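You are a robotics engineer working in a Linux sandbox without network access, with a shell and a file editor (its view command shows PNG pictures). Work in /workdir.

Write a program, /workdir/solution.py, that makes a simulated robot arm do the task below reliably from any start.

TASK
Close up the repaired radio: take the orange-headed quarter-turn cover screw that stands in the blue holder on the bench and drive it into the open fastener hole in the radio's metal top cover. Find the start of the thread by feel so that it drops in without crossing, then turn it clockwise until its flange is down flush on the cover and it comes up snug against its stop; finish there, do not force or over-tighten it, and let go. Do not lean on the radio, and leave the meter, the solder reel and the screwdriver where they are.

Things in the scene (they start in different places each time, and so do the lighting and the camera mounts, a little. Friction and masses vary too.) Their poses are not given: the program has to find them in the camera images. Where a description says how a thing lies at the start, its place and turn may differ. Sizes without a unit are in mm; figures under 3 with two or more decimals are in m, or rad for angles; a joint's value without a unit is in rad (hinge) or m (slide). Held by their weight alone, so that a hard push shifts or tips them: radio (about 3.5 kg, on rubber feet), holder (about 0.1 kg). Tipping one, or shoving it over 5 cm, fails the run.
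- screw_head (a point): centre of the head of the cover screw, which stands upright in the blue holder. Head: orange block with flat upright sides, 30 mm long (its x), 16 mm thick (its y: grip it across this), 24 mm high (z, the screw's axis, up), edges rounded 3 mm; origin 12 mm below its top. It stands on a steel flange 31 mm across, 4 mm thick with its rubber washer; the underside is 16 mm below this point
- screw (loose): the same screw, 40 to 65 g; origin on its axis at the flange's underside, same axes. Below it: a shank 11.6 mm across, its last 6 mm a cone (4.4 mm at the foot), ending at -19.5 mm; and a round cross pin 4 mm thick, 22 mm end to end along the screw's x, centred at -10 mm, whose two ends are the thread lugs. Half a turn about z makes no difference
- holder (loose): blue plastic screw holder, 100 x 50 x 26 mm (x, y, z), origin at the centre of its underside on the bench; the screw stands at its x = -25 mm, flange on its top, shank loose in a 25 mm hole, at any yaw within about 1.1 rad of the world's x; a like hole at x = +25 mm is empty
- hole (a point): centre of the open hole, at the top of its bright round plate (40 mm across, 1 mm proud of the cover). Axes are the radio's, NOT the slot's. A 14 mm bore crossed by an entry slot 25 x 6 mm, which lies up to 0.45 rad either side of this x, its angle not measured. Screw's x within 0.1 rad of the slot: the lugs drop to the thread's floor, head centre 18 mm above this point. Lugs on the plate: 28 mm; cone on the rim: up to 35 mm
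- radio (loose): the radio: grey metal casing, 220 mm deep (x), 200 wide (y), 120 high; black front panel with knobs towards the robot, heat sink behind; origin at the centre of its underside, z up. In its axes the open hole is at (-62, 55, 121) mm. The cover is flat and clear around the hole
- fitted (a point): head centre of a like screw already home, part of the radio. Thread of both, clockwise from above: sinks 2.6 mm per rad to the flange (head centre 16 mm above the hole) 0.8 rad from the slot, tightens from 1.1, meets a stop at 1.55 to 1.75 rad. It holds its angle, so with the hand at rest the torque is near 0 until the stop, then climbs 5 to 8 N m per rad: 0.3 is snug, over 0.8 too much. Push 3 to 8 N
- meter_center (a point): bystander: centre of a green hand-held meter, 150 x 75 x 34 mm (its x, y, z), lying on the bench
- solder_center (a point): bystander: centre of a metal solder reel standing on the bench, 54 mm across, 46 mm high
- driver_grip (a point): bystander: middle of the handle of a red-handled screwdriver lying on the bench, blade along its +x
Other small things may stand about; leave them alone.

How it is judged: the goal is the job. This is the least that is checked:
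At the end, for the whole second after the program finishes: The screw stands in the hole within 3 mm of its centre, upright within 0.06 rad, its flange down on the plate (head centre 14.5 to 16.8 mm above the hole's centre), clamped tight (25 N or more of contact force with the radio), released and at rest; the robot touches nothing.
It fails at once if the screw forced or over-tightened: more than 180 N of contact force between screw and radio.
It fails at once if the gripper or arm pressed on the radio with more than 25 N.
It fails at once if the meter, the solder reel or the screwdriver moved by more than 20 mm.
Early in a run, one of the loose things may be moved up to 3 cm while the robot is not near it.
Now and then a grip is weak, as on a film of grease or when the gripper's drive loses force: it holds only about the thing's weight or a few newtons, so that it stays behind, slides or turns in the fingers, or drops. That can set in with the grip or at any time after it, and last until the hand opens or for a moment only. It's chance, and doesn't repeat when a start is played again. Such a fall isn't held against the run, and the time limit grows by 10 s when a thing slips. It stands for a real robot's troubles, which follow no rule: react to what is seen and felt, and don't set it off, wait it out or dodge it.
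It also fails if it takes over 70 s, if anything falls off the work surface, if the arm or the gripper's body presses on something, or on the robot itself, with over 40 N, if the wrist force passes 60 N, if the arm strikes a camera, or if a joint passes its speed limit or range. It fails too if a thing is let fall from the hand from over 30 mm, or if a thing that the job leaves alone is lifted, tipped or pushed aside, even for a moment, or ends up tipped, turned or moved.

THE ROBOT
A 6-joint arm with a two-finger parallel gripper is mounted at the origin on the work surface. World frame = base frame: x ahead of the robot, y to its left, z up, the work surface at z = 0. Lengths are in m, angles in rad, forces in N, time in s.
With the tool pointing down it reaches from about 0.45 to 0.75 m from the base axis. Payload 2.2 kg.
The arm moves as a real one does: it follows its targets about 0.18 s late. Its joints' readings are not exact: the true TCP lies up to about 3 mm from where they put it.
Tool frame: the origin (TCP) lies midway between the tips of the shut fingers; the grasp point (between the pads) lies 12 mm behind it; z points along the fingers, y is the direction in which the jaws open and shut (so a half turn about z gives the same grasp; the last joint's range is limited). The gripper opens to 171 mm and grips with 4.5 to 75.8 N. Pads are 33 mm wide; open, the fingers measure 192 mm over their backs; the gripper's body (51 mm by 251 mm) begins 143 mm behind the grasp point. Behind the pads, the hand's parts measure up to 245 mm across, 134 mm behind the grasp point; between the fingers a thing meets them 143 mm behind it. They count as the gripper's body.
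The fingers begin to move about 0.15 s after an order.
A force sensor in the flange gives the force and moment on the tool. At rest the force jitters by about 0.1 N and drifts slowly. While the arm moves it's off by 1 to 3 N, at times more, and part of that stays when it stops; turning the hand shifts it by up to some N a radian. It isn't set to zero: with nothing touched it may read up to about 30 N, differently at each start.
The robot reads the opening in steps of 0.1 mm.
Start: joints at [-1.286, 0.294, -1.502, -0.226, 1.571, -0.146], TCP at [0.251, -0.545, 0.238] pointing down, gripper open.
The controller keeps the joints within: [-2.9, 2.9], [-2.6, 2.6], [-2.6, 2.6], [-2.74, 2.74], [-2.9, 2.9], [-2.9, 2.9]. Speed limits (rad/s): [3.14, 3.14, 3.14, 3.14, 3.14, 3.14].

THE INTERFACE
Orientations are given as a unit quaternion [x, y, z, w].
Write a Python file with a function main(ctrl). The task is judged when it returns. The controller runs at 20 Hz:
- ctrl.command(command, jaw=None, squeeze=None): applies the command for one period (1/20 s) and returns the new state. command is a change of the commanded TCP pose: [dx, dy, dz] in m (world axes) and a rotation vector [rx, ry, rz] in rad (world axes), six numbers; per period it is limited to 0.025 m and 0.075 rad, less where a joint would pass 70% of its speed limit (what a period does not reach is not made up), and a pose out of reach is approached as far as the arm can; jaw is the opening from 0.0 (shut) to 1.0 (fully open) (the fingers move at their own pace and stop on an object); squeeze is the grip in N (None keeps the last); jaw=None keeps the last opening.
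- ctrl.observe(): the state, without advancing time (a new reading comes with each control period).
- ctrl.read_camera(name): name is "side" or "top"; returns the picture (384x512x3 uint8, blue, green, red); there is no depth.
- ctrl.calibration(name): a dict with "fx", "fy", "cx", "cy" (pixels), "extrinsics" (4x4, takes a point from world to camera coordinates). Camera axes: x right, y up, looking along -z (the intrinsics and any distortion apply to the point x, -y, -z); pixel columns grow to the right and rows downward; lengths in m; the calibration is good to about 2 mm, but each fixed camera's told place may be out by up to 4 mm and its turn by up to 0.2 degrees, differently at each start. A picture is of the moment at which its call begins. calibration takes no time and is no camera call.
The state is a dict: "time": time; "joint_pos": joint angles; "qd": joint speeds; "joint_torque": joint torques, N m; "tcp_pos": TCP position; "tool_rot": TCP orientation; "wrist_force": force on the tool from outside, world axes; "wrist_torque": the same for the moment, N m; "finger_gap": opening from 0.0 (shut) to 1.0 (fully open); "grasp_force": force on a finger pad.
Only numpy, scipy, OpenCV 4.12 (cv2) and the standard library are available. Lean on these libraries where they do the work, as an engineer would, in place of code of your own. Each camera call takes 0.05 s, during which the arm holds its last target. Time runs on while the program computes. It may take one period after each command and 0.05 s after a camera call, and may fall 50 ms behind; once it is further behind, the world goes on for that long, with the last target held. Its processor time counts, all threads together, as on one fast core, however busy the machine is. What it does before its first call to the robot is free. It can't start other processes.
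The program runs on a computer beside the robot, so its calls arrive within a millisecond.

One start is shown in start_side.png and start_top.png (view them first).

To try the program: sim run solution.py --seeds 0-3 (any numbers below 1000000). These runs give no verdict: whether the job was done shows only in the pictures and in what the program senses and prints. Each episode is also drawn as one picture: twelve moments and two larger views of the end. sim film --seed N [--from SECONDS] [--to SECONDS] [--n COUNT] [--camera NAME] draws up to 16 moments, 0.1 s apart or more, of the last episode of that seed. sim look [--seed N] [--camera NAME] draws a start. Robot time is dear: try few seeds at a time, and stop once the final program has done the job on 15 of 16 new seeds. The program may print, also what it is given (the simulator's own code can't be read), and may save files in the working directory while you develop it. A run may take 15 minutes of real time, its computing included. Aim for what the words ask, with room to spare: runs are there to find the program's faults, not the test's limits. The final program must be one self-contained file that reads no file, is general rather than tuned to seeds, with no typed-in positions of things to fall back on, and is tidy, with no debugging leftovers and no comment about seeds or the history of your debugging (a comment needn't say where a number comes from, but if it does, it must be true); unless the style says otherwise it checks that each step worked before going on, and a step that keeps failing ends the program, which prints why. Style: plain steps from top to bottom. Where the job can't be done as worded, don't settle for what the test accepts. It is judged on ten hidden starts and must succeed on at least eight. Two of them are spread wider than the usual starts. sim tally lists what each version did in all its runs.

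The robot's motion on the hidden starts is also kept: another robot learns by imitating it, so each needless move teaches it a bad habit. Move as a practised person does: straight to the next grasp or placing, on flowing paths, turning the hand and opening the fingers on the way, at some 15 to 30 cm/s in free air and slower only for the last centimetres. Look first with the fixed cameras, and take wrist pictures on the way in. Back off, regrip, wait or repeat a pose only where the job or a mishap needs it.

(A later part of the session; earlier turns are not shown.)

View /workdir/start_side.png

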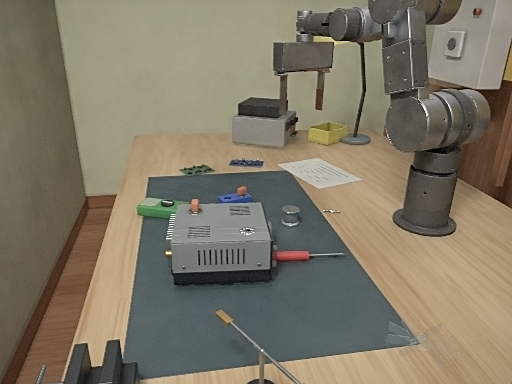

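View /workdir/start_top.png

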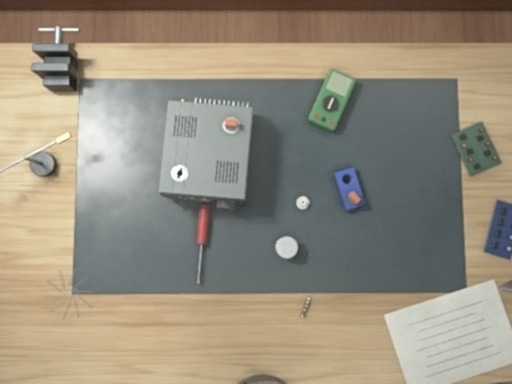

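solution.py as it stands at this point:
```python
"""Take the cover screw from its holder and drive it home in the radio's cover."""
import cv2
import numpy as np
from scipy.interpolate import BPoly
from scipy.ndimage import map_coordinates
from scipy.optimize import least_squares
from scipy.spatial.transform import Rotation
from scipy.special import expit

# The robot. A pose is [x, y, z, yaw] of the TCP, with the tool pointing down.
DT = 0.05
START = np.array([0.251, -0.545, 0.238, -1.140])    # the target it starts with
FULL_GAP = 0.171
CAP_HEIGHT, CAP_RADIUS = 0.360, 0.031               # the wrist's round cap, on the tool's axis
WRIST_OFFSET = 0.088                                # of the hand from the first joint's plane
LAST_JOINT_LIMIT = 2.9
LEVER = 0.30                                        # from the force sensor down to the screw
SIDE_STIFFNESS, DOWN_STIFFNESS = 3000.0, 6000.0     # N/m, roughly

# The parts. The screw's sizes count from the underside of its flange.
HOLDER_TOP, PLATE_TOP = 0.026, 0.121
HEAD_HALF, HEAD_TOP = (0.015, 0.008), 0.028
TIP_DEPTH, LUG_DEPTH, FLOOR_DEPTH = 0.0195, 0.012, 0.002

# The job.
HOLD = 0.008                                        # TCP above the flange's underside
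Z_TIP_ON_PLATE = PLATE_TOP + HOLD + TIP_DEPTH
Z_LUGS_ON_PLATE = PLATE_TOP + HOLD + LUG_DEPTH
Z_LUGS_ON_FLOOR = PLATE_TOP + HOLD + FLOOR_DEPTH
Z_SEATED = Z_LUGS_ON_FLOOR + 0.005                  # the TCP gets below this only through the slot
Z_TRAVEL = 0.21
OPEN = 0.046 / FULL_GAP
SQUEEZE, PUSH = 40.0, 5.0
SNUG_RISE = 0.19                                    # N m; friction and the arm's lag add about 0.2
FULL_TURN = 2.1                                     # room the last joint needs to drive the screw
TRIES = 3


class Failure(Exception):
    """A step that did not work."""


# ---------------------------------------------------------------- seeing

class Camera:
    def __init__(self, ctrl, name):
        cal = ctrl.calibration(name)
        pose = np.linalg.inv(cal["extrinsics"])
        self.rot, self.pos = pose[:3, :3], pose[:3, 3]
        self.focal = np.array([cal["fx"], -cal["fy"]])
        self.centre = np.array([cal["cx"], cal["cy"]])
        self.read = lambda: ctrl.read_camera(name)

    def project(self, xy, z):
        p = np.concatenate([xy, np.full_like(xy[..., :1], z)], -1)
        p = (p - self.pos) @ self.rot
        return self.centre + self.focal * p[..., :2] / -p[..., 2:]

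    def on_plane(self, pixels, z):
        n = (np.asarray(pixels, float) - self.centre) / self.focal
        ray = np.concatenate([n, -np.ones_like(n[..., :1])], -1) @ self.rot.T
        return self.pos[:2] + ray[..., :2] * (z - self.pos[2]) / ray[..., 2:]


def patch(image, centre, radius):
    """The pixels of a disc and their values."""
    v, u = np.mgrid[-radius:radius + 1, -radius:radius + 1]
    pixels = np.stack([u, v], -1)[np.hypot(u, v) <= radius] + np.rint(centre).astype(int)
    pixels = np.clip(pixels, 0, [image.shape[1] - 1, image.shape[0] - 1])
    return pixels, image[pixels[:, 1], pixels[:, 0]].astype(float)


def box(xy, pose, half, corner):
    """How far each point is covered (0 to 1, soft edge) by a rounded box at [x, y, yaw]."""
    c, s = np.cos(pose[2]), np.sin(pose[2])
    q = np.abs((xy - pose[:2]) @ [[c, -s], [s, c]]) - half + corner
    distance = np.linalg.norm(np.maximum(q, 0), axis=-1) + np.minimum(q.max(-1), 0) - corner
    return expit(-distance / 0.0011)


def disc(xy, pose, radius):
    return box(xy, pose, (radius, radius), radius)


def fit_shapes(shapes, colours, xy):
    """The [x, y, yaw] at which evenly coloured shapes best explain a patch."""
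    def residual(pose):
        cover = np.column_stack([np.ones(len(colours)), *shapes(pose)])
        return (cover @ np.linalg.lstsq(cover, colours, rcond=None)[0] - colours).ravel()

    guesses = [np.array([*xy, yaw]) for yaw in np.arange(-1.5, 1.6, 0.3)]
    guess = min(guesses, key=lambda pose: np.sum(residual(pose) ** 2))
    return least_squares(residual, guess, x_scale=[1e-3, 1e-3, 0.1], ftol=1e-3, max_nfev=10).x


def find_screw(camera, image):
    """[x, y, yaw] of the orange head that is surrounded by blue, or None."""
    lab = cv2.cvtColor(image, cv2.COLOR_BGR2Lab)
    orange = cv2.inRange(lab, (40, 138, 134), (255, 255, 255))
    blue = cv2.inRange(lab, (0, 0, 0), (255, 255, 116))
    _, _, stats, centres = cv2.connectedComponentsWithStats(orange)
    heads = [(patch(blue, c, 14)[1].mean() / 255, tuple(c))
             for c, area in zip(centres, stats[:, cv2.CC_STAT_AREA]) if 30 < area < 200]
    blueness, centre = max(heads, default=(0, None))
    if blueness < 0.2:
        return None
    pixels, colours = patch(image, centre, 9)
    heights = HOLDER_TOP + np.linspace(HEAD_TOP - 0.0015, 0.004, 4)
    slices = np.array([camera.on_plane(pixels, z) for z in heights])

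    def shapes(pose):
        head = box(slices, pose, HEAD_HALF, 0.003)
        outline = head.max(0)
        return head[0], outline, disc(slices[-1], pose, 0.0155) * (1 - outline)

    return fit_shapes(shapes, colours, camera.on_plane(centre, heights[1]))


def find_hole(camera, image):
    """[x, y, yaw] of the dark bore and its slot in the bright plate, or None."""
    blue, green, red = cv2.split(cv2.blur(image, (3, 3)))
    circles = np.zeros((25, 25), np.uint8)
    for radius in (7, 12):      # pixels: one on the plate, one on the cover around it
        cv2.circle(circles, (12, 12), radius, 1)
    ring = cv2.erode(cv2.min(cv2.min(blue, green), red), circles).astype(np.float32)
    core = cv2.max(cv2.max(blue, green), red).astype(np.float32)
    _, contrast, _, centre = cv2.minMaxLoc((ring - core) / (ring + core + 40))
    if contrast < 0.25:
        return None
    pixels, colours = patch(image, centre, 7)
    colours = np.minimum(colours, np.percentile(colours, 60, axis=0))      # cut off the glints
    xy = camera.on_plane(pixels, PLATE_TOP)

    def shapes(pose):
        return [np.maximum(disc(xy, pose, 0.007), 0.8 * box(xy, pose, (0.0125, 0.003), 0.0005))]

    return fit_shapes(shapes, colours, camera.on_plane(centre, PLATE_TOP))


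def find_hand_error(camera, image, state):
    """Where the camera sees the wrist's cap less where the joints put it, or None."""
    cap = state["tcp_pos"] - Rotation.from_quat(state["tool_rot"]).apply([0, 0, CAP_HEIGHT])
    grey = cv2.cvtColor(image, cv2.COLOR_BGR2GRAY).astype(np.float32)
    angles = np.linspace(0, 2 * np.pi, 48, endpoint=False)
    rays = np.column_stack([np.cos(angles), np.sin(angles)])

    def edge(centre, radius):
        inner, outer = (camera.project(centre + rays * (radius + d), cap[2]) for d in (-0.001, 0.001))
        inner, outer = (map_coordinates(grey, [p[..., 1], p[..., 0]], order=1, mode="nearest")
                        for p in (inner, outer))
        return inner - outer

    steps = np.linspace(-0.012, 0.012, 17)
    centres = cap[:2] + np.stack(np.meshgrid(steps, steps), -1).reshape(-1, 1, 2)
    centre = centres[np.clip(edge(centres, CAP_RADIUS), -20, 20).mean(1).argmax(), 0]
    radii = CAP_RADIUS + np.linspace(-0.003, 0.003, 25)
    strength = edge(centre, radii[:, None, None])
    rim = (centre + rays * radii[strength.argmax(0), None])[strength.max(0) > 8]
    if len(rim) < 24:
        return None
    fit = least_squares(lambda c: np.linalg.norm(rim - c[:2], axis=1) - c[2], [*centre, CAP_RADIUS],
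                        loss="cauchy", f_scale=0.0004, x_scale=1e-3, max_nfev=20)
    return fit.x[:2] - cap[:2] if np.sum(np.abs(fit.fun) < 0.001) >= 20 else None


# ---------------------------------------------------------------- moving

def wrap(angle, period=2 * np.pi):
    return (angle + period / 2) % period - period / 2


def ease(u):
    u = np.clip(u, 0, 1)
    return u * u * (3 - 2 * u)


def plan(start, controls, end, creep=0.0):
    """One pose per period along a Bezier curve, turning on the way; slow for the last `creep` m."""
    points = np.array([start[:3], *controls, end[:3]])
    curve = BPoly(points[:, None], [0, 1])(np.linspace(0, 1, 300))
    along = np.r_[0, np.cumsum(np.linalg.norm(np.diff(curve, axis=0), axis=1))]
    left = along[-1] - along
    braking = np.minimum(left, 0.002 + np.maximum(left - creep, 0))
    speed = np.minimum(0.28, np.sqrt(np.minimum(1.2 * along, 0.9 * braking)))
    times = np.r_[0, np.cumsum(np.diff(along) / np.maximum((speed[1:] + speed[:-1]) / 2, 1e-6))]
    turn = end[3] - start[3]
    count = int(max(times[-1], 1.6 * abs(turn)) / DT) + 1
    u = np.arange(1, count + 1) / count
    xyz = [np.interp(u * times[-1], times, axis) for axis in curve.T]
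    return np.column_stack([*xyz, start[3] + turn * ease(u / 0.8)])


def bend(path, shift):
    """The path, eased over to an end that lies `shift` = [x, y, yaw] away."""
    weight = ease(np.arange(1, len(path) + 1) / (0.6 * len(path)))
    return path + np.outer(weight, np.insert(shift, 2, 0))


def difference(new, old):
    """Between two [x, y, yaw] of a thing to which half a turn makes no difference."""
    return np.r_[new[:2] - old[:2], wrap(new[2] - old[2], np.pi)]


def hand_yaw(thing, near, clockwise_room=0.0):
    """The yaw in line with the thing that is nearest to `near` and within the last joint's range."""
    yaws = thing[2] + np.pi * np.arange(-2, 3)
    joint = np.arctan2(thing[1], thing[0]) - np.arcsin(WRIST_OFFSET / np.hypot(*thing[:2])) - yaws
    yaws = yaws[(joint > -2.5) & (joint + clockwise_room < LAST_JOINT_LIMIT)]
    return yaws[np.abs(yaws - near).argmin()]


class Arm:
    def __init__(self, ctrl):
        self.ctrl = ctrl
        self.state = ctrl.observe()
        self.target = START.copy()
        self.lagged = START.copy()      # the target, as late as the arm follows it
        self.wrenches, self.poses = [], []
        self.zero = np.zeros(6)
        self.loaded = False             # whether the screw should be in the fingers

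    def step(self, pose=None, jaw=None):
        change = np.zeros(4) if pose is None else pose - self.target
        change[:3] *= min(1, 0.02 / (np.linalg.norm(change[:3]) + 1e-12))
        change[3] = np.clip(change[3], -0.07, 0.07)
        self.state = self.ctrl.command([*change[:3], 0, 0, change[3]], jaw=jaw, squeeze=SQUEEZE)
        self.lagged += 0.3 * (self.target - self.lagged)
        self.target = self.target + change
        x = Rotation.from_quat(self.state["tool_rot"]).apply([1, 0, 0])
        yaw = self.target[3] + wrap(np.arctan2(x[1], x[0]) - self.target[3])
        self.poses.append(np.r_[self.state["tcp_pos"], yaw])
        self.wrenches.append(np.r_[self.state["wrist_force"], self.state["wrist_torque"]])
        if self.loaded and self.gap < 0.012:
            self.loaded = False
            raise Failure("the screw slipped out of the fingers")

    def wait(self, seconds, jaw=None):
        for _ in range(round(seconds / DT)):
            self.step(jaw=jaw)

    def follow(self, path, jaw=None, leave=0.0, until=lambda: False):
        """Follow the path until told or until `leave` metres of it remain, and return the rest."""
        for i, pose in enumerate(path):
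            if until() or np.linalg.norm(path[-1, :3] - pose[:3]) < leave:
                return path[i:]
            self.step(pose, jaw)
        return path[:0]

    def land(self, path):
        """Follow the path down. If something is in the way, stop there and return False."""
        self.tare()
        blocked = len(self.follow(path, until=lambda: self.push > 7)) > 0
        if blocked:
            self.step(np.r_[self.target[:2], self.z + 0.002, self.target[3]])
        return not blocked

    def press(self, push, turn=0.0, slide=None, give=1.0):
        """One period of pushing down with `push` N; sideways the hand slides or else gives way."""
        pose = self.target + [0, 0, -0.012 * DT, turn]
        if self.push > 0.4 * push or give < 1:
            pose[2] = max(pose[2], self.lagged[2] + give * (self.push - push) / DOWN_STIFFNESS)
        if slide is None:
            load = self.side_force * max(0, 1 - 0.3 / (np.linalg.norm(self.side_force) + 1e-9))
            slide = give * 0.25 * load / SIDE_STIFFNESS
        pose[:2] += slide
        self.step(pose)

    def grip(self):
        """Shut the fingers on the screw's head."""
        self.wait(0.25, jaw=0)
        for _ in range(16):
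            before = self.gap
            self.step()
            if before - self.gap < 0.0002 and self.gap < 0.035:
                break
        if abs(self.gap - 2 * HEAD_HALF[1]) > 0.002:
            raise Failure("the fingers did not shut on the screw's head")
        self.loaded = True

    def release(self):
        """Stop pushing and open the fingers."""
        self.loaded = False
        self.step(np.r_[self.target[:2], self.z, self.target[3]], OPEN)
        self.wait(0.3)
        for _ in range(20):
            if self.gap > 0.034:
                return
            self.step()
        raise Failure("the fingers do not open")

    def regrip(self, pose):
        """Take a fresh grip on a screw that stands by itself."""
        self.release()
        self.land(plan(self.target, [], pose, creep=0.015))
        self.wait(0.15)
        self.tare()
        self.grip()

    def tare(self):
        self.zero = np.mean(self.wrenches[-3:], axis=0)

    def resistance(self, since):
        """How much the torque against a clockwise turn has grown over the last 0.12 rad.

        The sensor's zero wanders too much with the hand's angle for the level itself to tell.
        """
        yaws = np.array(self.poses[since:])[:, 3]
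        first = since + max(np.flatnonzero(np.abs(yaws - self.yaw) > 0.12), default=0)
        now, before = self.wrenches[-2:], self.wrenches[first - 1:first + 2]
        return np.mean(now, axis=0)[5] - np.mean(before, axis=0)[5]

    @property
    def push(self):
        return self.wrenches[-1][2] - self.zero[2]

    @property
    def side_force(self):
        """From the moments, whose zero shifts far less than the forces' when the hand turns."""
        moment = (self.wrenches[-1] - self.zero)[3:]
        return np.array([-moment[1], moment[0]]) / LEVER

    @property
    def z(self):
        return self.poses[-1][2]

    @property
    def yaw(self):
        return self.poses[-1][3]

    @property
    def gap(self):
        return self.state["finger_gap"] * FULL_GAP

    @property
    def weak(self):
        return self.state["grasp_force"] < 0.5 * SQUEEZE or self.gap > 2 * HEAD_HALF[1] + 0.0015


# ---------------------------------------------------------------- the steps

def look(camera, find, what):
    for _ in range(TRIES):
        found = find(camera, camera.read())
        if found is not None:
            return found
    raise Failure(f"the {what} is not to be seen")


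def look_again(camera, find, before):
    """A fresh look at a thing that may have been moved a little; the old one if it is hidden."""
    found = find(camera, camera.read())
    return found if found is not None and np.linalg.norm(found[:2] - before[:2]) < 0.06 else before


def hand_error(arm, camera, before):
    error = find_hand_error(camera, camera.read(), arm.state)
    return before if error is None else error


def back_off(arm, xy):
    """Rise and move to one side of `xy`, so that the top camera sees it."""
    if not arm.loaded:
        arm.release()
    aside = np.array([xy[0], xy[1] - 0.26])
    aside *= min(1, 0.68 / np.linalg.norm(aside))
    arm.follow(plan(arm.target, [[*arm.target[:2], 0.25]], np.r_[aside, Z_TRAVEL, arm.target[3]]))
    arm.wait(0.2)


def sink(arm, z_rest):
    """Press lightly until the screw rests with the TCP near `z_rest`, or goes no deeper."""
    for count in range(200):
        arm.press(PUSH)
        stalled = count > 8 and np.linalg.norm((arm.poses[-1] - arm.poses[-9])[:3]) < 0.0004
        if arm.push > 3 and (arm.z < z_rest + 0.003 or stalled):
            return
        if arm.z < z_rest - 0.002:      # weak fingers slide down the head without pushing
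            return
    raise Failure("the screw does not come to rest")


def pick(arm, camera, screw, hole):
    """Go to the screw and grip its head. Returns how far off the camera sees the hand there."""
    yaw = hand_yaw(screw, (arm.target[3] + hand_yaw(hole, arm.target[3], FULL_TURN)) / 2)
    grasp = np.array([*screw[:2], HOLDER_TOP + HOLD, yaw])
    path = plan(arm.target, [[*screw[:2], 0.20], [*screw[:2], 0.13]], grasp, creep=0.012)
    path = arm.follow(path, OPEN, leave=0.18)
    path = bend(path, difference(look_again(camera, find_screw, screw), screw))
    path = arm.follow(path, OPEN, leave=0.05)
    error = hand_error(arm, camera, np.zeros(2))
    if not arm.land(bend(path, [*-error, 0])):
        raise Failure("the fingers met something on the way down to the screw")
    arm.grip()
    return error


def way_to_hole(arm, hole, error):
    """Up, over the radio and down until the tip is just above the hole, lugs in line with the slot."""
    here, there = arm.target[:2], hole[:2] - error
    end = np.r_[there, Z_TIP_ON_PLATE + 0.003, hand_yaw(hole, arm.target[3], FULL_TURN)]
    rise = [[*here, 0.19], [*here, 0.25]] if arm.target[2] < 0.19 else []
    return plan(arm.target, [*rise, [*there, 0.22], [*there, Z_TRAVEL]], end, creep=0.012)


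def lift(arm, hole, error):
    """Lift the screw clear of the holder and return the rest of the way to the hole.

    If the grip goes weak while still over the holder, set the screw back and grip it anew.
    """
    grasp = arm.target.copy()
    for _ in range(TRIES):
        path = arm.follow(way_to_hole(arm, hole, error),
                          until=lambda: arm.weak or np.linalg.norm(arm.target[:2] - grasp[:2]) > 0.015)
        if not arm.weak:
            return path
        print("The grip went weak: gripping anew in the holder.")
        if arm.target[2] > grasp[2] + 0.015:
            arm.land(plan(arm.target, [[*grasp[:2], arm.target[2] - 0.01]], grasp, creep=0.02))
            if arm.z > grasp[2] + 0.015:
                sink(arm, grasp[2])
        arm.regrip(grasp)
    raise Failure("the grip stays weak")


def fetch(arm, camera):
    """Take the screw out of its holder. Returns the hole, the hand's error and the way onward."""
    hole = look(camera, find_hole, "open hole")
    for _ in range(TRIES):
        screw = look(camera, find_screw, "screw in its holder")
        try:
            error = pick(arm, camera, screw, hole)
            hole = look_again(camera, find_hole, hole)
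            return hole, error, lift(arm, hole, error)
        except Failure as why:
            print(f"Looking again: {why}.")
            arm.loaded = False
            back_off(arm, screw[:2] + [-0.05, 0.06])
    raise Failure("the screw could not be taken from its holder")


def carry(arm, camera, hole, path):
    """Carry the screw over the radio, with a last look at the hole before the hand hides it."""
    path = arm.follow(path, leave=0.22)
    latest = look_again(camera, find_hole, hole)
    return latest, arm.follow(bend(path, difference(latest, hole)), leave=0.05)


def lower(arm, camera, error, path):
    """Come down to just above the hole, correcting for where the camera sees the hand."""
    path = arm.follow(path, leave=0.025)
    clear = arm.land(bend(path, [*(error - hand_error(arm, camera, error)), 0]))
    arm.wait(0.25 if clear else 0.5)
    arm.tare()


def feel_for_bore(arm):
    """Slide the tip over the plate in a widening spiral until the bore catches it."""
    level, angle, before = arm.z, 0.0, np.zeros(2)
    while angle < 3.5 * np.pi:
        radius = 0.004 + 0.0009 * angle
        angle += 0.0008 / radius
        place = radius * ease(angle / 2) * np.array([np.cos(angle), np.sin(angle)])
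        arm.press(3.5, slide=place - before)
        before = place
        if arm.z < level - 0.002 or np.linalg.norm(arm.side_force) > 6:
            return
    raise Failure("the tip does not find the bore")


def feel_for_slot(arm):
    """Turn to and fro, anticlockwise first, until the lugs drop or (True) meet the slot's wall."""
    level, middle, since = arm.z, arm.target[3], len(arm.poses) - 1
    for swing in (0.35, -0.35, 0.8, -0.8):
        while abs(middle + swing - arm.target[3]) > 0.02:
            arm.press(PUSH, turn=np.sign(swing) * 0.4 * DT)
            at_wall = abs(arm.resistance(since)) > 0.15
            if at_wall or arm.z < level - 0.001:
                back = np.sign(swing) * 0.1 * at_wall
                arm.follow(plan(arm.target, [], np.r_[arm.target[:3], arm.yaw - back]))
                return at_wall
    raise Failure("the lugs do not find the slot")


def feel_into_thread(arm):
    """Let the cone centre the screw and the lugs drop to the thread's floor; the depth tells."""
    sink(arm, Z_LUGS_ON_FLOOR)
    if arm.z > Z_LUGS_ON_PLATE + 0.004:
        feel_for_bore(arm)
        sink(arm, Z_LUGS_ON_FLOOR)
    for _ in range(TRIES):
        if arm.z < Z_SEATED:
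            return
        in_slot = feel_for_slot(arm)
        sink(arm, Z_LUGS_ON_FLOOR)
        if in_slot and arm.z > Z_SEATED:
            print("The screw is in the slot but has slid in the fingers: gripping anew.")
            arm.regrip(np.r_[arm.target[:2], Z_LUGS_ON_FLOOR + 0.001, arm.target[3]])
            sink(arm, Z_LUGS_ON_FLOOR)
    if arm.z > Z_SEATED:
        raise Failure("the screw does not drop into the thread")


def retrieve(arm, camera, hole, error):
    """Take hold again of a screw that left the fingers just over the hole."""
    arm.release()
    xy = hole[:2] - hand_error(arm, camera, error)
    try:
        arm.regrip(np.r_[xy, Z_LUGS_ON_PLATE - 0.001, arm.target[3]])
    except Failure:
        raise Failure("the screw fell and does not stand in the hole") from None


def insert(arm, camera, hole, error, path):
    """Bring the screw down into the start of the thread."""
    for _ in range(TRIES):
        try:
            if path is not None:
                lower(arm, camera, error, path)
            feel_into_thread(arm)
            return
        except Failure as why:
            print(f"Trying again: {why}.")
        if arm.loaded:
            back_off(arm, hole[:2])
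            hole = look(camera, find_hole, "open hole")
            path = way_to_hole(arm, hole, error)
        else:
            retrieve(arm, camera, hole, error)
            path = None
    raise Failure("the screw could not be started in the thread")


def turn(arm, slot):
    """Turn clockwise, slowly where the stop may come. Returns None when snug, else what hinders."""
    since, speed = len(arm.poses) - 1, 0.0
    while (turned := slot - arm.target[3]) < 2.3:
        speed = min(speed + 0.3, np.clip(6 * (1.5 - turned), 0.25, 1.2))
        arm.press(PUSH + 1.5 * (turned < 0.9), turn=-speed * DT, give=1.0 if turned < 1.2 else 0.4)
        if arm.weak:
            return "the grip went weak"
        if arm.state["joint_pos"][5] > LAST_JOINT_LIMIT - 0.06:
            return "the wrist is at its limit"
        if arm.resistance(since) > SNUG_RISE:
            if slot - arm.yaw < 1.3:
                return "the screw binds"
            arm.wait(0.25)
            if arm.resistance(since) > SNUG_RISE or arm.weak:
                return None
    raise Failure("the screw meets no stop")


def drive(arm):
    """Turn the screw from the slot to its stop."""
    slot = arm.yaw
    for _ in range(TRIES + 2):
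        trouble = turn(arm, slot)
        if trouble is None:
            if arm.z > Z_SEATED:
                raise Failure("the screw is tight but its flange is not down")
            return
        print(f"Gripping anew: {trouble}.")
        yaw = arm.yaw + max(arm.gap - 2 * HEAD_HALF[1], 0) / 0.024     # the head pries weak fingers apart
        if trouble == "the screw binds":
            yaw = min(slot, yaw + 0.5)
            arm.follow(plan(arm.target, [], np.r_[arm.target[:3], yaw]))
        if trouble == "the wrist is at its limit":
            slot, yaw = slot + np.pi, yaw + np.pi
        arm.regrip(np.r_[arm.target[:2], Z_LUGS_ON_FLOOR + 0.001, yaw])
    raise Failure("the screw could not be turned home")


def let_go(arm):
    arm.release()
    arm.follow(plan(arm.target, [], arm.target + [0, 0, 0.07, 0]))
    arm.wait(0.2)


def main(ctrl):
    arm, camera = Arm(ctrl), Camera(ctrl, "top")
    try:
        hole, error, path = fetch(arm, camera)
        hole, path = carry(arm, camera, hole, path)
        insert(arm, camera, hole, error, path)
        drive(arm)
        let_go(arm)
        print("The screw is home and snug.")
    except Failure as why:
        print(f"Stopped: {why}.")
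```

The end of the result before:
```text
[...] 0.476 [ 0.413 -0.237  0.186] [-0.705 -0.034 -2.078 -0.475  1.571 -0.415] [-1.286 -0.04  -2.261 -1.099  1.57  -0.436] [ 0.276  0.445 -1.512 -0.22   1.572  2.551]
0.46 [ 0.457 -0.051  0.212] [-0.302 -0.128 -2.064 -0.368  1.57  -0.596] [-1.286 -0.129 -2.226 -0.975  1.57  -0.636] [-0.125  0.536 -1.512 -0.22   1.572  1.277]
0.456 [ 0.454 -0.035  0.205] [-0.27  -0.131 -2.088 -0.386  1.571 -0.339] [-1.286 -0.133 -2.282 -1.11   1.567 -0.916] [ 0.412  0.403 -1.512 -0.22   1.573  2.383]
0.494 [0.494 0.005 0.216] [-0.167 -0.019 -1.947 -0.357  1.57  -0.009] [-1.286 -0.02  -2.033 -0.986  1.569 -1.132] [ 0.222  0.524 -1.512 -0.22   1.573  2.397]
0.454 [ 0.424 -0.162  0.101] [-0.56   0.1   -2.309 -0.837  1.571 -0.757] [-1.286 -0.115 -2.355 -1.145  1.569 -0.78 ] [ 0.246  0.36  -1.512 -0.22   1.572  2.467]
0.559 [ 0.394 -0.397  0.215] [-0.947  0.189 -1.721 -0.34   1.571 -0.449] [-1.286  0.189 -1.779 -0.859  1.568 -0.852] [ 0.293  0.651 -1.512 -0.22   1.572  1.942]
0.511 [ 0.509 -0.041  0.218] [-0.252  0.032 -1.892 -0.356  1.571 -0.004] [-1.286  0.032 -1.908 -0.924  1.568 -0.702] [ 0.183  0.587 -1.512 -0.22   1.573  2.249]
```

```bash
cd /workdir; . ./inj.sh
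inj 20 <<'E'
_st=Arm.step; _n=[0]
def _step(self,pose=None,jaw=None):
    if self.loaded and self.target[1]>0 and self.target[2]<.165 and _n[0]<9:
        _n[0]+=1; jaw=.125 if _n[0]<8 else 0
    _st(self,pose,jaw)
Arm.step=_step
E
inj 21 <<'E'
_pk0=pick
def pick(*a):
    global HOLD
    HOLD=.020
    try: return _pk0(*a)
    finally: HOLD=.008
E
inj 22 <<'E'
_st=Arm.step; _f=[0,0]
def _step(self,pose=None,jaw=None):
    global SQUEEZE
    if self.loaded and self.target[2]>.10 and _f[0]==0: _f[0]=1
    if self.loaded and self.target[2]<.14 and self.target[1]>0 and self.poses[-1][3]-self.target[3]>.15 and self.state['joint_pos'][5]>1.3 and _f[1]==0: _f[1]=1
    if jaw: _f[:]=[2*(x>0) for x in _f]
    SQUEEZE=4.5 if 1 in _f else 40.
    _st(self,pose,jaw); SQUEEZE=40.
Arm.step=_step
E
inj 12 <<'E'
FULL_TURN=1.0
E
```

```text
seed 20: ran (18.0 s, 0.05 s of it while the program computed)
  peaks (forces smoothed over 0.04 s; joint_speed as a share of its limit): {'wrist_N': 7.27, 'joint_speed': 0.38}
  printed:
      > pick 3.35 [ 0.4392 -0.1832  0.035   0.043 ] 15.8  
      > lower 6.60 [ 0.4454  0.2474  0.1528 -0.1543] 13.6  
    Trying again: the screw slipped out of the fingers.
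      > retrieve 8.60 [ 0.4451  0.2475  0.1407 -0.1539] 15.8  
      > sink 9.25 [ 0.446   0.2476  0.1403 -0.154 ] 15.8  
      > feel_for_slot 10.15 [ 0.4455  0.2475  0.1403 -0.0208] 15.8 True 
      > sink 10.65 [ 0.4455  0.2476  0.1403 -0.0824] 15.8  
    The screw is in the slot but has slid in the fingers: gripping anew.
      > sink 12.15 [ 0.4458  0.2482  0.1324 -0.0832] 15.9  
      > turn 15.40 [ 0.4468  0.2495  0.1304 -1.941 ] 15.9 None 
      > let_go 16.70 [ 0.4456  0.2494  0.1993 -1.9473] 46.0  snug 0.49
    The screw is home and snug.
    LOG /workdir/logs/23096743493.pkl
1 run
seed 21: ran (16.25 s)
  peaks (forces smoothed over 0.04 s; joint_speed as a share of its limit): {'wrist_N': 10.07, 'joint_speed': 0.38}
  printed:
      > pick 3.15 [ 0.4955 -0.2553  0.0471 -0.1013] 15.6  
      > lower 6.10 [0.547  0.1023 0.1528 0.1754] 15.6  
      > sink 7.40 [0.5477 0.1024 0.1441 0.1762] 15.6  
      > feel_for_slot 8.35 [0.5474 0.1016 0.1442 0.3301] 15.6 True 
      > sink 8.85 [0.5474 0.1015 0.1442 0.2681] 15.6  
    The screw is in the slot but has slid in the fingers: gripping anew.
      > sink 10.45 [0.5481 0.1013 0.1324 0.267 ] 15.8  
      > turn 13.65 [ 0.5469  0.1006  0.1305 -1.5783] 15.8 None 
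      > let_go 14.95 [ 0.5459  0.1008  0.1994 -1.5848] 46.0  snug 0.44
    The screw is home and snug.
    LOG /workdir/logs/23116754001.pkl
1 run
seed 22: ran (20.0 s, 0.05 s of it while the program computed)
  peaks (forces smoothed over 0.04 s; joint_speed as a share of its limit): {'wrist_N': 9.68, 'joint_speed': 0.38}
  printed:
      > pick 3.60 [ 0.4991 -0.1222  0.035  -0.5114] 15.8  
    The grip went weak: gripping anew in the holder.
    The grip went weak: gripping anew in the holder.
      > lower 10.80 [0.5205 0.2024 0.1528 0.1639] 15.8  
      > sink 12.60 [0.5231 0.2017 0.1321 0.1645] 15.8  
      > turn 13.95 [ 0.5231  0.2012  0.1298 -1.1473] 15.9 the grip went weak 
    Gripping anew: the grip went weak.
      > turn 17.40 [ 0.5219  0.2018  0.1324 -1.7077] 15.8 None 
      > let_go 18.70 [ 0.5208  0.2016  0.2013 -1.7138] 46.0  snug 0.47
    The screw is home and snug.
    LOG /workdir/logs/23144500967.pkl
1 run
seed 12: ran (14.15 s, 0.05 s of it while the program computed)
  peaks (forces smoothed over 0.04 s; joint_speed as a share of its limit): {'wrist_N': 7.8, 'joint_speed': 0.38}
  printed:
      > pick 3.60 [ 0.5713 -0.1841  0.035   0.3905] 15.8  
      > lower 6.90 [ 0.5642  0.2627  0.1528 -0.5393] 15.8  
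      > sink 8.80 [ 0.5656  0.2612  0.1322 -0.5385] 15.8  
      > turn 11.55 [ 0.5646  0.2611  0.1304 -2.2694] 15.8 None 
      > let_go 12.85 [ 0.5637  0.2606  0.1993 -2.2777] 46.0  snug 0.50
    The screw is home and snug.
    LOG /workdir/logs/23160737489.pkl
1 run
```

```bash
cd /workdir; python3 - <<'E'
s=open('solution.py').read()
a=s.index('def turn('); b=s.index('def let_go')
s=s[:a]+'''def turn(arm, slot):
    """Turn clockwise, slowly where the stop may come. Returns None when snug, else the trouble."""
    since, start, speed = len(arm.poses) - 1, arm.yaw, 0.0

    def resisted():
        taking_up = start - arm.yaw < 0.3       # friction builds up after a fresh grip, too
        return arm.resistance(since) > SNUG_RISE and (arm.torque > 0.33 or not taking_up)

    while (turned := slot - arm.target[3]) < 2.3:
        speed = min(speed + 0.3, np.clip(6 * (1.5 - turned), 0.25, 1.2))
        sinking, clamped = turned < 0.9, turned > 1.2
        arm.press(PUSH + 1.5 * sinking, turn=-speed * DT, give=0.4 if clamped else 1.0)
        if arm.weak:
            return WEAK
        if arm.state["joint_pos"][5] > LAST_JOINT_LIMIT - 0.06:
            return AT_LIMIT
        if resisted():
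            if slot - arm.yaw < 1.3:
                return BINDS
            arm.wait(0.25)
            if resisted() or arm.weak:
                return None
    raise Failure("the screw meets no stop")


def drive(arm):
    """Turn the screw from the slot to its stop, gripping anew if there is trouble."""
    slot = arm.yaw
    for _ in range(TRIES + 2):
        trouble = turn(arm, slot)
        if trouble is None:
            if arm.z > Z_SEATED:
                raise Failure("the screw is tight but its flange is not down")
            return
        print(f"Gripping anew: {trouble}.")
        if trouble == WEAK:         # a head that stays behind pries the fingers apart
            yaw = arm.yaw + max(arm.gap - 2 * HEAD_HALF[1], 0) / 0.024
        elif trouble == AT_LIMIT:
            slot, yaw = slot + np.pi, arm.target[3] + np.pi
        else:
            yaw = min(slot, arm.yaw + 0.5)
            arm.follow(plan(arm.target, [], np.r_[arm.target[:3], yaw]))
        arm.regrip(np.r_[arm.target[:2], Z_LUGS_ON_FLOOR + 0.001, yaw])
    raise Failure("the screw could not be turned home")


'''+s[b:]
s=s.replace('TRIES = 3\n','TRIES = 3\nWEAK, BINDS, AT_LIMIT = "the grip went weak", "the screw binds", "the wrist is at its limit"\n')
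s=s.replace('''    @property
    def z(self):''','''    @property
    def torque(self):
        return self.wrenches[-1][5] - self.zero[5]

    @property
    def z(self):''')
s=s.replace('creep=0.012','creep=CREEP').replace('creep=0.015','creep=CREEP').replace('creep=0.02)','creep=CREEP)')
s=s.replace('Z_TRAVEL = 0.21\n','Z_TRAVEL = 0.21\nCREEP = 0.02                                        # the slow end of a move that may touch\n').replace('FULL_TURN = 2.1 ','FULL_TURN = 2.05')
s=s.replace('''def let_go(arm):
''','''def let_go(arm):
    """Open the fingers and rise clear of the head."""
''')
s=s.replace('''    path = arm.follow(path, OPEN, leave=0.05)''','''    path = arm.follow(path, OPEN, leave=0.055)''').replace('leave=0.025)','leave=0.03)')
open('solution.py','w').write(s)
E
sed -n '165,600p' solution.py; awk 'length>110' solution.py
```

```bash
cd /workdir; . ./inj.sh
inj 23 <<'E'
_t0=turn; _c=[0]
def turn(arm,slot):
    global LAST_JOINT_LIMIT
    _c[0]+=1
    if _c[0]==1: LAST_JOINT_LIMIT=arm.state['joint_pos'][5]+1.5
    try: return _t0(arm,slot)
    finally: LAST_JOINT_LIMIT=2.9
E
inj 24 <<'E'
_fs=find_screw; _k=[0]
def find_screw(c,i):
    _k[0]+=1
    r=_fs(c,i); return None if r is None else r+(np.array([-np.sin(r[2]),np.cos(r[2]),0])*.026 if _k[0]<3 else 0)
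E
```

```text
    return fit.x[:2] - cap[:2] if np.sum(np.abs(fit.fun) < 0.001) >= 20 else None


# ---------------------------------------------------------------- moving

def wrap(angle, period=2 * np.pi):
    return (angle + period / 2) % period - period / 2


def ease(u):
    u = np.clip(u, 0, 1)
    return u * u * (3 - 2 * u)


def plan(start, controls, end, creep=0.0):
    """One pose per period along a Bezier curve, turning on the way; slow for the last `creep` m."""
    points = np.array([start[:3], *controls, end[:3]])
    curve = BPoly(points[:, None], [0, 1])(np.linspace(0, 1, 300))
    along = np.r_[0, np.cumsum(np.linalg.norm(np.diff(curve, axis=0), axis=1))]
    left = along[-1] - along
    braking = np.minimum(left, 0.002 + np.maximum(left - creep, 0))
    speed = np.minimum(0.28, np.sqrt(np.minimum(1.2 * along, 0.9 * braking)))
    times = np.r_[0, np.cumsum(np.diff(along) / np.maximum((speed[1:] + speed[:-1]) / 2, 1e-6))]
    turn = end[3] - start[3]
    count = int(max(times[-1], 1.6 * abs(turn)) / DT) + 1
    u = np.arange(1, count + 1) / count
    xyz = [np.interp(u * times[-1], times, axis) for axis in curve.T]
    return np.column_stack([*xyz, start[3] + turn * ease(u / 0.8)])


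def bend(path, shift):
    """The path, eased over to an end that lies `shift` = [x, y, yaw] away."""
    weight = ease(np.arange(1, len(path) + 1) / (0.6 * len(path)))
    return path + np.outer(weight, np.insert(shift, 2, 0))


def difference(new, old):
    """Between two [x, y, yaw] of a thing to which half a turn makes no difference."""
    return np.r_[new[:2] - old[:2], wrap(new[2] - old[2], np.pi)]


def hand_yaw(thing, near, clockwise_room=0.0):
    """The yaw in line with the thing that is nearest to `near` and within the last joint's range."""
    yaws = thing[2] + np.pi * np.arange(-2, 3)
    joint = np.arctan2(thing[1], thing[0]) - np.arcsin(WRIST_OFFSET / np.hypot(*thing[:2])) - yaws
    yaws = yaws[(joint > -2.5) & (joint + clockwise_room < LAST_JOINT_LIMIT)]
    return yaws[np.abs(yaws - near).argmin()]


class Arm:
    def __init__(self, ctrl):
        self.ctrl = ctrl
        self.state = ctrl.observe()
        self.target = START.copy()
        self.lagged = START.copy()      # the target, as late as the arm follows it
        self.wrenches, self.poses = [], []
        self.zero = np.zeros(6)
        self.loaded = False             # whether the screw should be in the fingers

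    def step(self, pose=None, jaw=None):
        change = np.zeros(4) if pose is None else pose - self.target
        change[:3] *= min(1, 0.02 / (np.linalg.norm(change[:3]) + 1e-12))
        change[3] = np.clip(change[3], -0.07, 0.07)
        self.state = self.ctrl.command([*change[:3], 0, 0, change[3]], jaw=jaw, squeeze=SQUEEZE)
        self.lagged += 0.3 * (self.target - self.lagged)
        self.target = self.target + change
        x = Rotation.from_quat(self.state["tool_rot"]).apply([1, 0, 0])
        yaw = self.target[3] + wrap(np.arctan2(x[1], x[0]) - self.target[3])
        self.poses.append(np.r_[self.state["tcp_pos"], yaw])
        self.wrenches.append(np.r_[self.state["wrist_force"], self.state["wrist_torque"]])
        if self.loaded and self.gap < 0.012:
            self.loaded = False
            raise Failure("the screw slipped out of the fingers")

    def wait(self, seconds, jaw=None):
        for _ in range(round(seconds / DT)):
            self.step(jaw=jaw)

    def follow(self, path, jaw=None, leave=0.0, until=lambda: False):
        """Follow the path until told or until `leave` metres of it remain, and return the rest."""
        for i, pose in enumerate(path):
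            if until() or np.linalg.norm(path[-1, :3] - pose[:3]) < leave:
                return path[i:]
            self.step(pose, jaw)
        return path[:0]

    def land(self, path):
        """Follow the path down. If something is in the way, stop there and return False."""
        self.tare()
        blocked = len(self.follow(path, until=lambda: self.push > 7)) > 0
        if blocked:
            self.step(np.r_[self.target[:2], self.z + 0.002, self.target[3]])
        return not blocked

    def press(self, push, turn=0.0, slide=None, give=1.0):
        """One period of pushing down with `push` N; sideways the hand slides or else gives way."""
        pose = self.target + [0, 0, -0.012 * DT, turn]
        if self.push > 0.4 * push or give < 1:
            pose[2] = max(pose[2], self.lagged[2] + give * (self.push - push) / DOWN_STIFFNESS)
        if slide is None:
            load = self.side_force * max(0, 1 - 0.3 / (np.linalg.norm(self.side_force) + 1e-9))
            slide = give * 0.25 * load / SIDE_STIFFNESS
        pose[:2] += slide
        self.step(pose)

    def grip(self):
        """Shut the fingers on the screw's head."""
        self.wait(0.25, jaw=0)
        for _ in range(16):
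            before = self.gap
            self.step()
            if before - self.gap < 0.0002 and self.gap < 0.035:
                break
        if abs(self.gap - 2 * HEAD_HALF[1]) > 0.002:
            raise Failure("the fingers did not shut on the screw's head")
        self.loaded = True

    def release(self):
        """Stop pushing and open the fingers."""
        self.loaded = False
        self.step(np.r_[self.target[:2], self.z, self.target[3]], OPEN)
        self.wait(0.3)
        for _ in range(20):
            if self.gap > 0.034:
                return
            self.step()
        raise Failure("the fingers do not open")

    def regrip(self, pose):
        """Take a fresh grip on a screw that stands by itself."""
        self.release()
        self.land(plan(self.target, [], pose, creep=CREEP))
        self.wait(0.15)
        self.tare()
        self.grip()

    def tare(self):
        self.zero = np.mean(self.wrenches[-3:], axis=0)

    def resistance(self, since):
        """How much the torque against a clockwise turn has grown over the last 0.12 rad.

        The sensor's zero wanders too much with the hand's angle for the level itself to tell.
        """
        yaws = np.array(self.poses[since:])[:, 3]
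        first = since + max(np.flatnonzero(np.abs(yaws - self.yaw) > 0.12), default=0)
        now, before = self.wrenches[-2:], self.wrenches[first - 1:first + 2]
        return np.mean(now, axis=0)[5] - np.mean(before, axis=0)[5]

    @property
    def push(self):
        return self.wrenches[-1][2] - self.zero[2]

    @property
    def side_force(self):
        """From the moments, whose zero shifts far less than the forces' when the hand turns."""
        moment = (self.wrenches[-1] - self.zero)[3:]
        return np.array([-moment[1], moment[0]]) / LEVER

    @property
    def torque(self):
        return self.wrenches[-1][5] - self.zero[5]

    @property
    def z(self):
        return self.poses[-1][2]

    @property
    def yaw(self):
        return self.poses[-1][3]

    @property
    def gap(self):
        return self.state["finger_gap"] * FULL_GAP

    @property
    def weak(self):
        return self.state["grasp_force"] < 0.5 * SQUEEZE or self.gap > 2 * HEAD_HALF[1] + 0.0015


# ---------------------------------------------------------------- the steps

def look(camera, find, what):
    for _ in range(TRIES):
        found = find(camera, camera.read())
        if found is not None:
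            return found
    raise Failure(f"the {what} is not to be seen")


def look_again(camera, find, before):
    """A fresh look at a thing that may have been moved a little; the old one if it is hidden."""
    found = find(camera, camera.read())
    return found if found is not None and np.linalg.norm(found[:2] - before[:2]) < 0.06 else before


def hand_error(arm, camera, before):
    error = find_hand_error(camera, camera.read(), arm.state)
    return before if error is None else error


def back_off(arm, xy):
    """Rise and move to one side of `xy`, so that the top camera sees it."""
    if not arm.loaded:
        arm.release()
    aside = np.array([xy[0], xy[1] - 0.26])
    aside *= min(1, 0.68 / np.linalg.norm(aside))
    arm.follow(plan(arm.target, [[*arm.target[:2], 0.25]], np.r_[aside, Z_TRAVEL, arm.target[3]]))
    arm.wait(0.2)


def sink(arm, z_rest):
    """Press lightly until the screw rests with the TCP near `z_rest`, or goes no deeper."""
    for count in range(200):
        arm.press(PUSH)
        stalled = count > 8 and np.linalg.norm((arm.poses[-1] - arm.poses[-9])[:3]) < 0.0004
        if arm.push > 3 and (arm.z < z_rest + 0.003 or stalled):
            return
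        if arm.z < z_rest - 0.002:      # weak fingers slide down the head without pushing
            return
    raise Failure("the screw does not come to rest")


def pick(arm, camera, screw, hole):
    """Go to the screw and grip its head. Returns how far off the camera sees the hand there."""
    yaw = hand_yaw(screw, (arm.target[3] + hand_yaw(hole, arm.target[3], FULL_TURN)) / 2)
    grasp = np.array([*screw[:2], HOLDER_TOP + HOLD, yaw])
    path = plan(arm.target, [[*screw[:2], 0.20], [*screw[:2], 0.13]], grasp, creep=CREEP)
    path = arm.follow(path, OPEN, leave=0.18)
    path = bend(path, difference(look_again(camera, find_screw, screw), screw))
    path = arm.follow(path, OPEN, leave=0.055)
    error = hand_error(arm, camera, np.zeros(2))
    if not arm.land(bend(path, [*-error, 0])):
        raise Failure("the fingers met something on the way down to the screw")
    arm.grip()
    return error


def way_to_hole(arm, hole, error):
    """Up, over the radio and down until the tip is just above the hole, lugs in line with the slot."""
    here, there = arm.target[:2], hole[:2] - error
    end = np.r_[there, Z_TIP_ON_PLATE + 0.003, hand_yaw(hole, arm.target[3], FULL_TURN)]
    rise = [[*here, 0.19], [*here, 0.25]] if arm.target[2] < 0.19 else []
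    return plan(arm.target, [*rise, [*there, 0.22], [*there, Z_TRAVEL]], end, creep=CREEP)


def lift(arm, hole, error):
    """Lift the screw clear of the holder and return the rest of the way to the hole.

    If the grip goes weak while still over the holder, set the screw back and grip it anew.
    """
    grasp = arm.target.copy()
    for _ in range(TRIES):
        path = arm.follow(way_to_hole(arm, hole, error),
                          until=lambda: arm.weak or np.linalg.norm(arm.target[:2] - grasp[:2]) > 0.015)
        if not arm.weak:
            return path
        print("The grip went weak: gripping anew in the holder.")
        if arm.target[2] > grasp[2] + 0.015:
            arm.land(plan(arm.target, [[*grasp[:2], arm.target[2] - 0.01]], grasp, creep=CREEP))
            if arm.z > grasp[2] + 0.015:
                sink(arm, grasp[2])
        arm.regrip(grasp)
    raise Failure("the grip stays weak")


def fetch(arm, camera):
    """Take the screw out of its holder. Returns the hole, the hand's error and the way onward."""
    hole = look(camera, find_hole, "open hole")
    for _ in range(TRIES):
        screw = look(camera, find_screw, "screw in its holder")
        try:
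            error = pick(arm, camera, screw, hole)
            hole = look_again(camera, find_hole, hole)
            return hole, error, lift(arm, hole, error)
        except Failure as why:
            print(f"Looking again: {why}.")
            arm.loaded = False
            back_off(arm, screw[:2] + [-0.05, 0.06])
    raise Failure("the screw could not be taken from its holder")


def carry(arm, camera, hole, path):
    """Carry the screw over the radio, with a last look at the hole before the hand hides it."""
    path = arm.follow(path, leave=0.22)
    latest = look_again(camera, find_hole, hole)
    return latest, arm.follow(bend(path, difference(latest, hole)), leave=0.05)


def lower(arm, camera, error, path):
    """Come down to just above the hole, correcting for where the camera sees the hand."""
    path = arm.follow(path, leave=0.03)
    clear = arm.land(bend(path, [*(error - hand_error(arm, camera, error)), 0]))
    arm.wait(0.25 if clear else 0.5)
    arm.tare()


def feel_for_bore(arm):
    """Slide the tip over the plate in a widening spiral until the bore catches it."""
    level, angle, before = arm.z, 0.0, np.zeros(2)
    while angle < 3.5 * np.pi:
        radius = 0.004 + 0.0009 * angle
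        angle += 0.0008 / radius
        place = radius * ease(angle / 2) * np.array([np.cos(angle), np.sin(angle)])
        arm.press(3.5, slide=place - before)
        before = place
        if arm.z < level - 0.002 or np.linalg.norm(arm.side_force) > 6:
            return
    raise Failure("the tip does not find the bore")


def feel_for_slot(arm):
    """Turn to and fro, anticlockwise first, until the lugs drop or (True) meet the slot's wall."""
    level, middle, since = arm.z, arm.target[3], len(arm.poses) - 1
    for swing in (0.35, -0.35, 0.8, -0.8):
        while abs(middle + swing - arm.target[3]) > 0.02:
            arm.press(PUSH, turn=np.sign(swing) * 0.4 * DT)
            at_wall = abs(arm.resistance(since)) > 0.15
            if at_wall or arm.z < level - 0.001:
                back = np.sign(swing) * 0.1 * at_wall
                arm.follow(plan(arm.target, [], np.r_[arm.target[:3], arm.yaw - back]))
                return at_wall
    raise Failure("the lugs do not find the slot")


def feel_into_thread(arm):
    """Let the cone centre the screw and the lugs drop to the thread's floor; the depth tells."""
    sink(arm, Z_LUGS_ON_FLOOR)
    if arm.z > Z_LUGS_ON_PLATE + 0.004:
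        feel_for_bore(arm)
        sink(arm, Z_LUGS_ON_FLOOR)
    for _ in range(TRIES):
        if arm.z < Z_SEATED:
            return
        in_slot = feel_for_slot(arm)
        sink(arm, Z_LUGS_ON_FLOOR)
        if in_slot and arm.z > Z_SEATED:
            print("The screw is in the slot but has slid in the fingers: gripping anew.")
            arm.regrip(np.r_[arm.target[:2], Z_LUGS_ON_FLOOR + 0.001, arm.target[3]])
            sink(arm, Z_LUGS_ON_FLOOR)
    if arm.z > Z_SEATED:
        raise Failure("the screw does not drop into the thread")


def retrieve(arm, camera, hole, error):
    """Take hold again of a screw that left the fingers just over the hole."""
    arm.release()
    xy = hole[:2] - hand_error(arm, camera, error)
    try:
        arm.regrip(np.r_[xy, Z_LUGS_ON_PLATE - 0.001, arm.target[3]])
    except Failure:
        raise Failure("the screw fell and does not stand in the hole") from None


def insert(arm, camera, hole, error, path):
    """Bring the screw down into the start of the thread."""
    for _ in range(TRIES):
        try:
            if path is not None:
                lower(arm, camera, error, path)
            feel_into_thread(arm)
            return
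        except Failure as why:
            print(f"Trying again: {why}.")
        if arm.loaded:
            back_off(arm, hole[:2])
            hole = look(camera, find_hole, "open hole")
            path = way_to_hole(arm, hole, error)
        else:
            retrieve(arm, camera, hole, error)
            path = None
    raise Failure("the screw could not be started in the thread")


def turn(arm, slot):
    """Turn clockwise, slowly where the stop may come. Returns None when snug, else the trouble."""
    since, start, speed = len(arm.poses) - 1, arm.yaw, 0.0

    def resisted():
        taking_up = start - arm.yaw < 0.3       # friction builds up after a fresh grip, too
        return arm.resistance(since) > SNUG_RISE and (arm.torque > 0.33 or not taking_up)

    while (turned := slot - arm.target[3]) < 2.3:
        speed = min(speed + 0.3, np.clip(6 * (1.5 - turned), 0.25, 1.2))
        sinking, clamped = turned < 0.9, turned > 1.2
        arm.press(PUSH + 1.5 * sinking, turn=-speed * DT, give=0.4 if clamped else 1.0)
        if arm.weak:
            return WEAK
        if arm.state["joint_pos"][5] > LAST_JOINT_LIMIT - 0.06:
            return AT_LIMIT
        if resisted():
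            if slot - arm.yaw < 1.3:
                return BINDS
            arm.wait(0.25)
            if resisted() or arm.weak:
                return None
    raise Failure("the screw meets no stop")


def drive(arm):
    """Turn the screw from the slot to its stop, gripping anew if there is trouble."""
    slot = arm.yaw
    for _ in range(TRIES + 2):
        trouble = turn(arm, slot)
        if trouble is None:
            if arm.z > Z_SEATED:
                raise Failure("the screw is tight but its flange is not down")
            return
        print(f"Gripping anew: {trouble}.")
        if trouble == WEAK:         # a head that stays behind pries the fingers apart
            yaw = arm.yaw + max(arm.gap - 2 * HEAD_HALF[1], 0) / 0.024
        elif trouble == AT_LIMIT:
            slot, yaw = slot + np.pi, arm.target[3] + np.pi
        else:
            yaw = min(slot, arm.yaw + 0.5)
            arm.follow(plan(arm.target, [], np.r_[arm.target[:3], yaw]))
        arm.regrip(np.r_[arm.target[:2], Z_LUGS_ON_FLOOR + 0.001, yaw])
    raise Failure("the screw could not be turned home")


def let_go(arm):
    """Open the fingers and rise clear of the head."""
    arm.release()
    arm.follow(plan(arm.target, [], arm.target + [0, 0, 0.07, 0]))
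    arm.wait(0.2)


def main(ctrl):
    arm, camera = Arm(ctrl), Camera(ctrl, "top")
    try:
        hole, error, path = fetch(arm, camera)
        hole, path = carry(arm, camera, hole, path)
        insert(arm, camera, hole, error, path)
        drive(arm)
        let_go(arm)
        print("The screw is home and snug.")
```

```text
seed 23: ran (21.66 s, 0.06 s of it while the program computed)
  peaks (forces smoothed over 0.04 s; joint_speed as a share of its limit): {'wrist_N': 6.88, 'joint_speed': 0.38}
  printed:
      > pick 3.81 [ 0.5399 -0.1321  0.0349 -0.4632] 15.8  
    The grip went weak: gripping anew in the holder.
      > lower 8.26 [ 0.5817  0.2456  0.1526 -0.6001] 15.8  
      > sink 10.16 [ 0.5811  0.2466  0.1319 -0.6   ] 15.8  
      > turn 11.71 [ 0.5812  0.2468  0.13   -2.0402] 15.8 the wrist is at its limit 
    Gripping anew: the wrist is at its limit.
      > turn 19.06 [0.5814 0.2468 0.1325 0.7842] 15.8 None 
      > let_go 20.36 [0.5801 0.2462 0.2014 0.7775] 46.0  snug 0.30
    The screw is home and snug.
    LOG /workdir/logs/23244548618.pkl
1 run
seed 24: ran (18.15 s, 0.05 s of it while the program computed)
  peaks (forces smoothed over 0.04 s; joint_speed as a share of its limit): {'wrist_N': 19.02, 'joint_speed': 0.38}
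  printed:
    Looking again: the fingers met something on the way down to the screw.
      > back_off 5.10 [ 0.5158 -0.4419  0.2107 -0.1589] 46.0  
      > pick 7.70 [ 0.5846 -0.2907  0.0351 -0.1834] 15.8  
      > lower 10.80 [ 0.5647  0.0498  0.1526 -0.3322] 15.8  
      > sink 12.65 [ 0.5655  0.0495  0.1322 -0.3318] 15.8  
      > turn 15.55 [ 0.5662  0.0492  0.1302 -2.1012] 15.8 None 
      > let_go 16.85 [ 0.5655  0.049   0.1991 -2.1088] 46.0  snug 0.44
    The screw is home and snug.
    LOG /workdir/logs/23263775303.pkl
1 run
```

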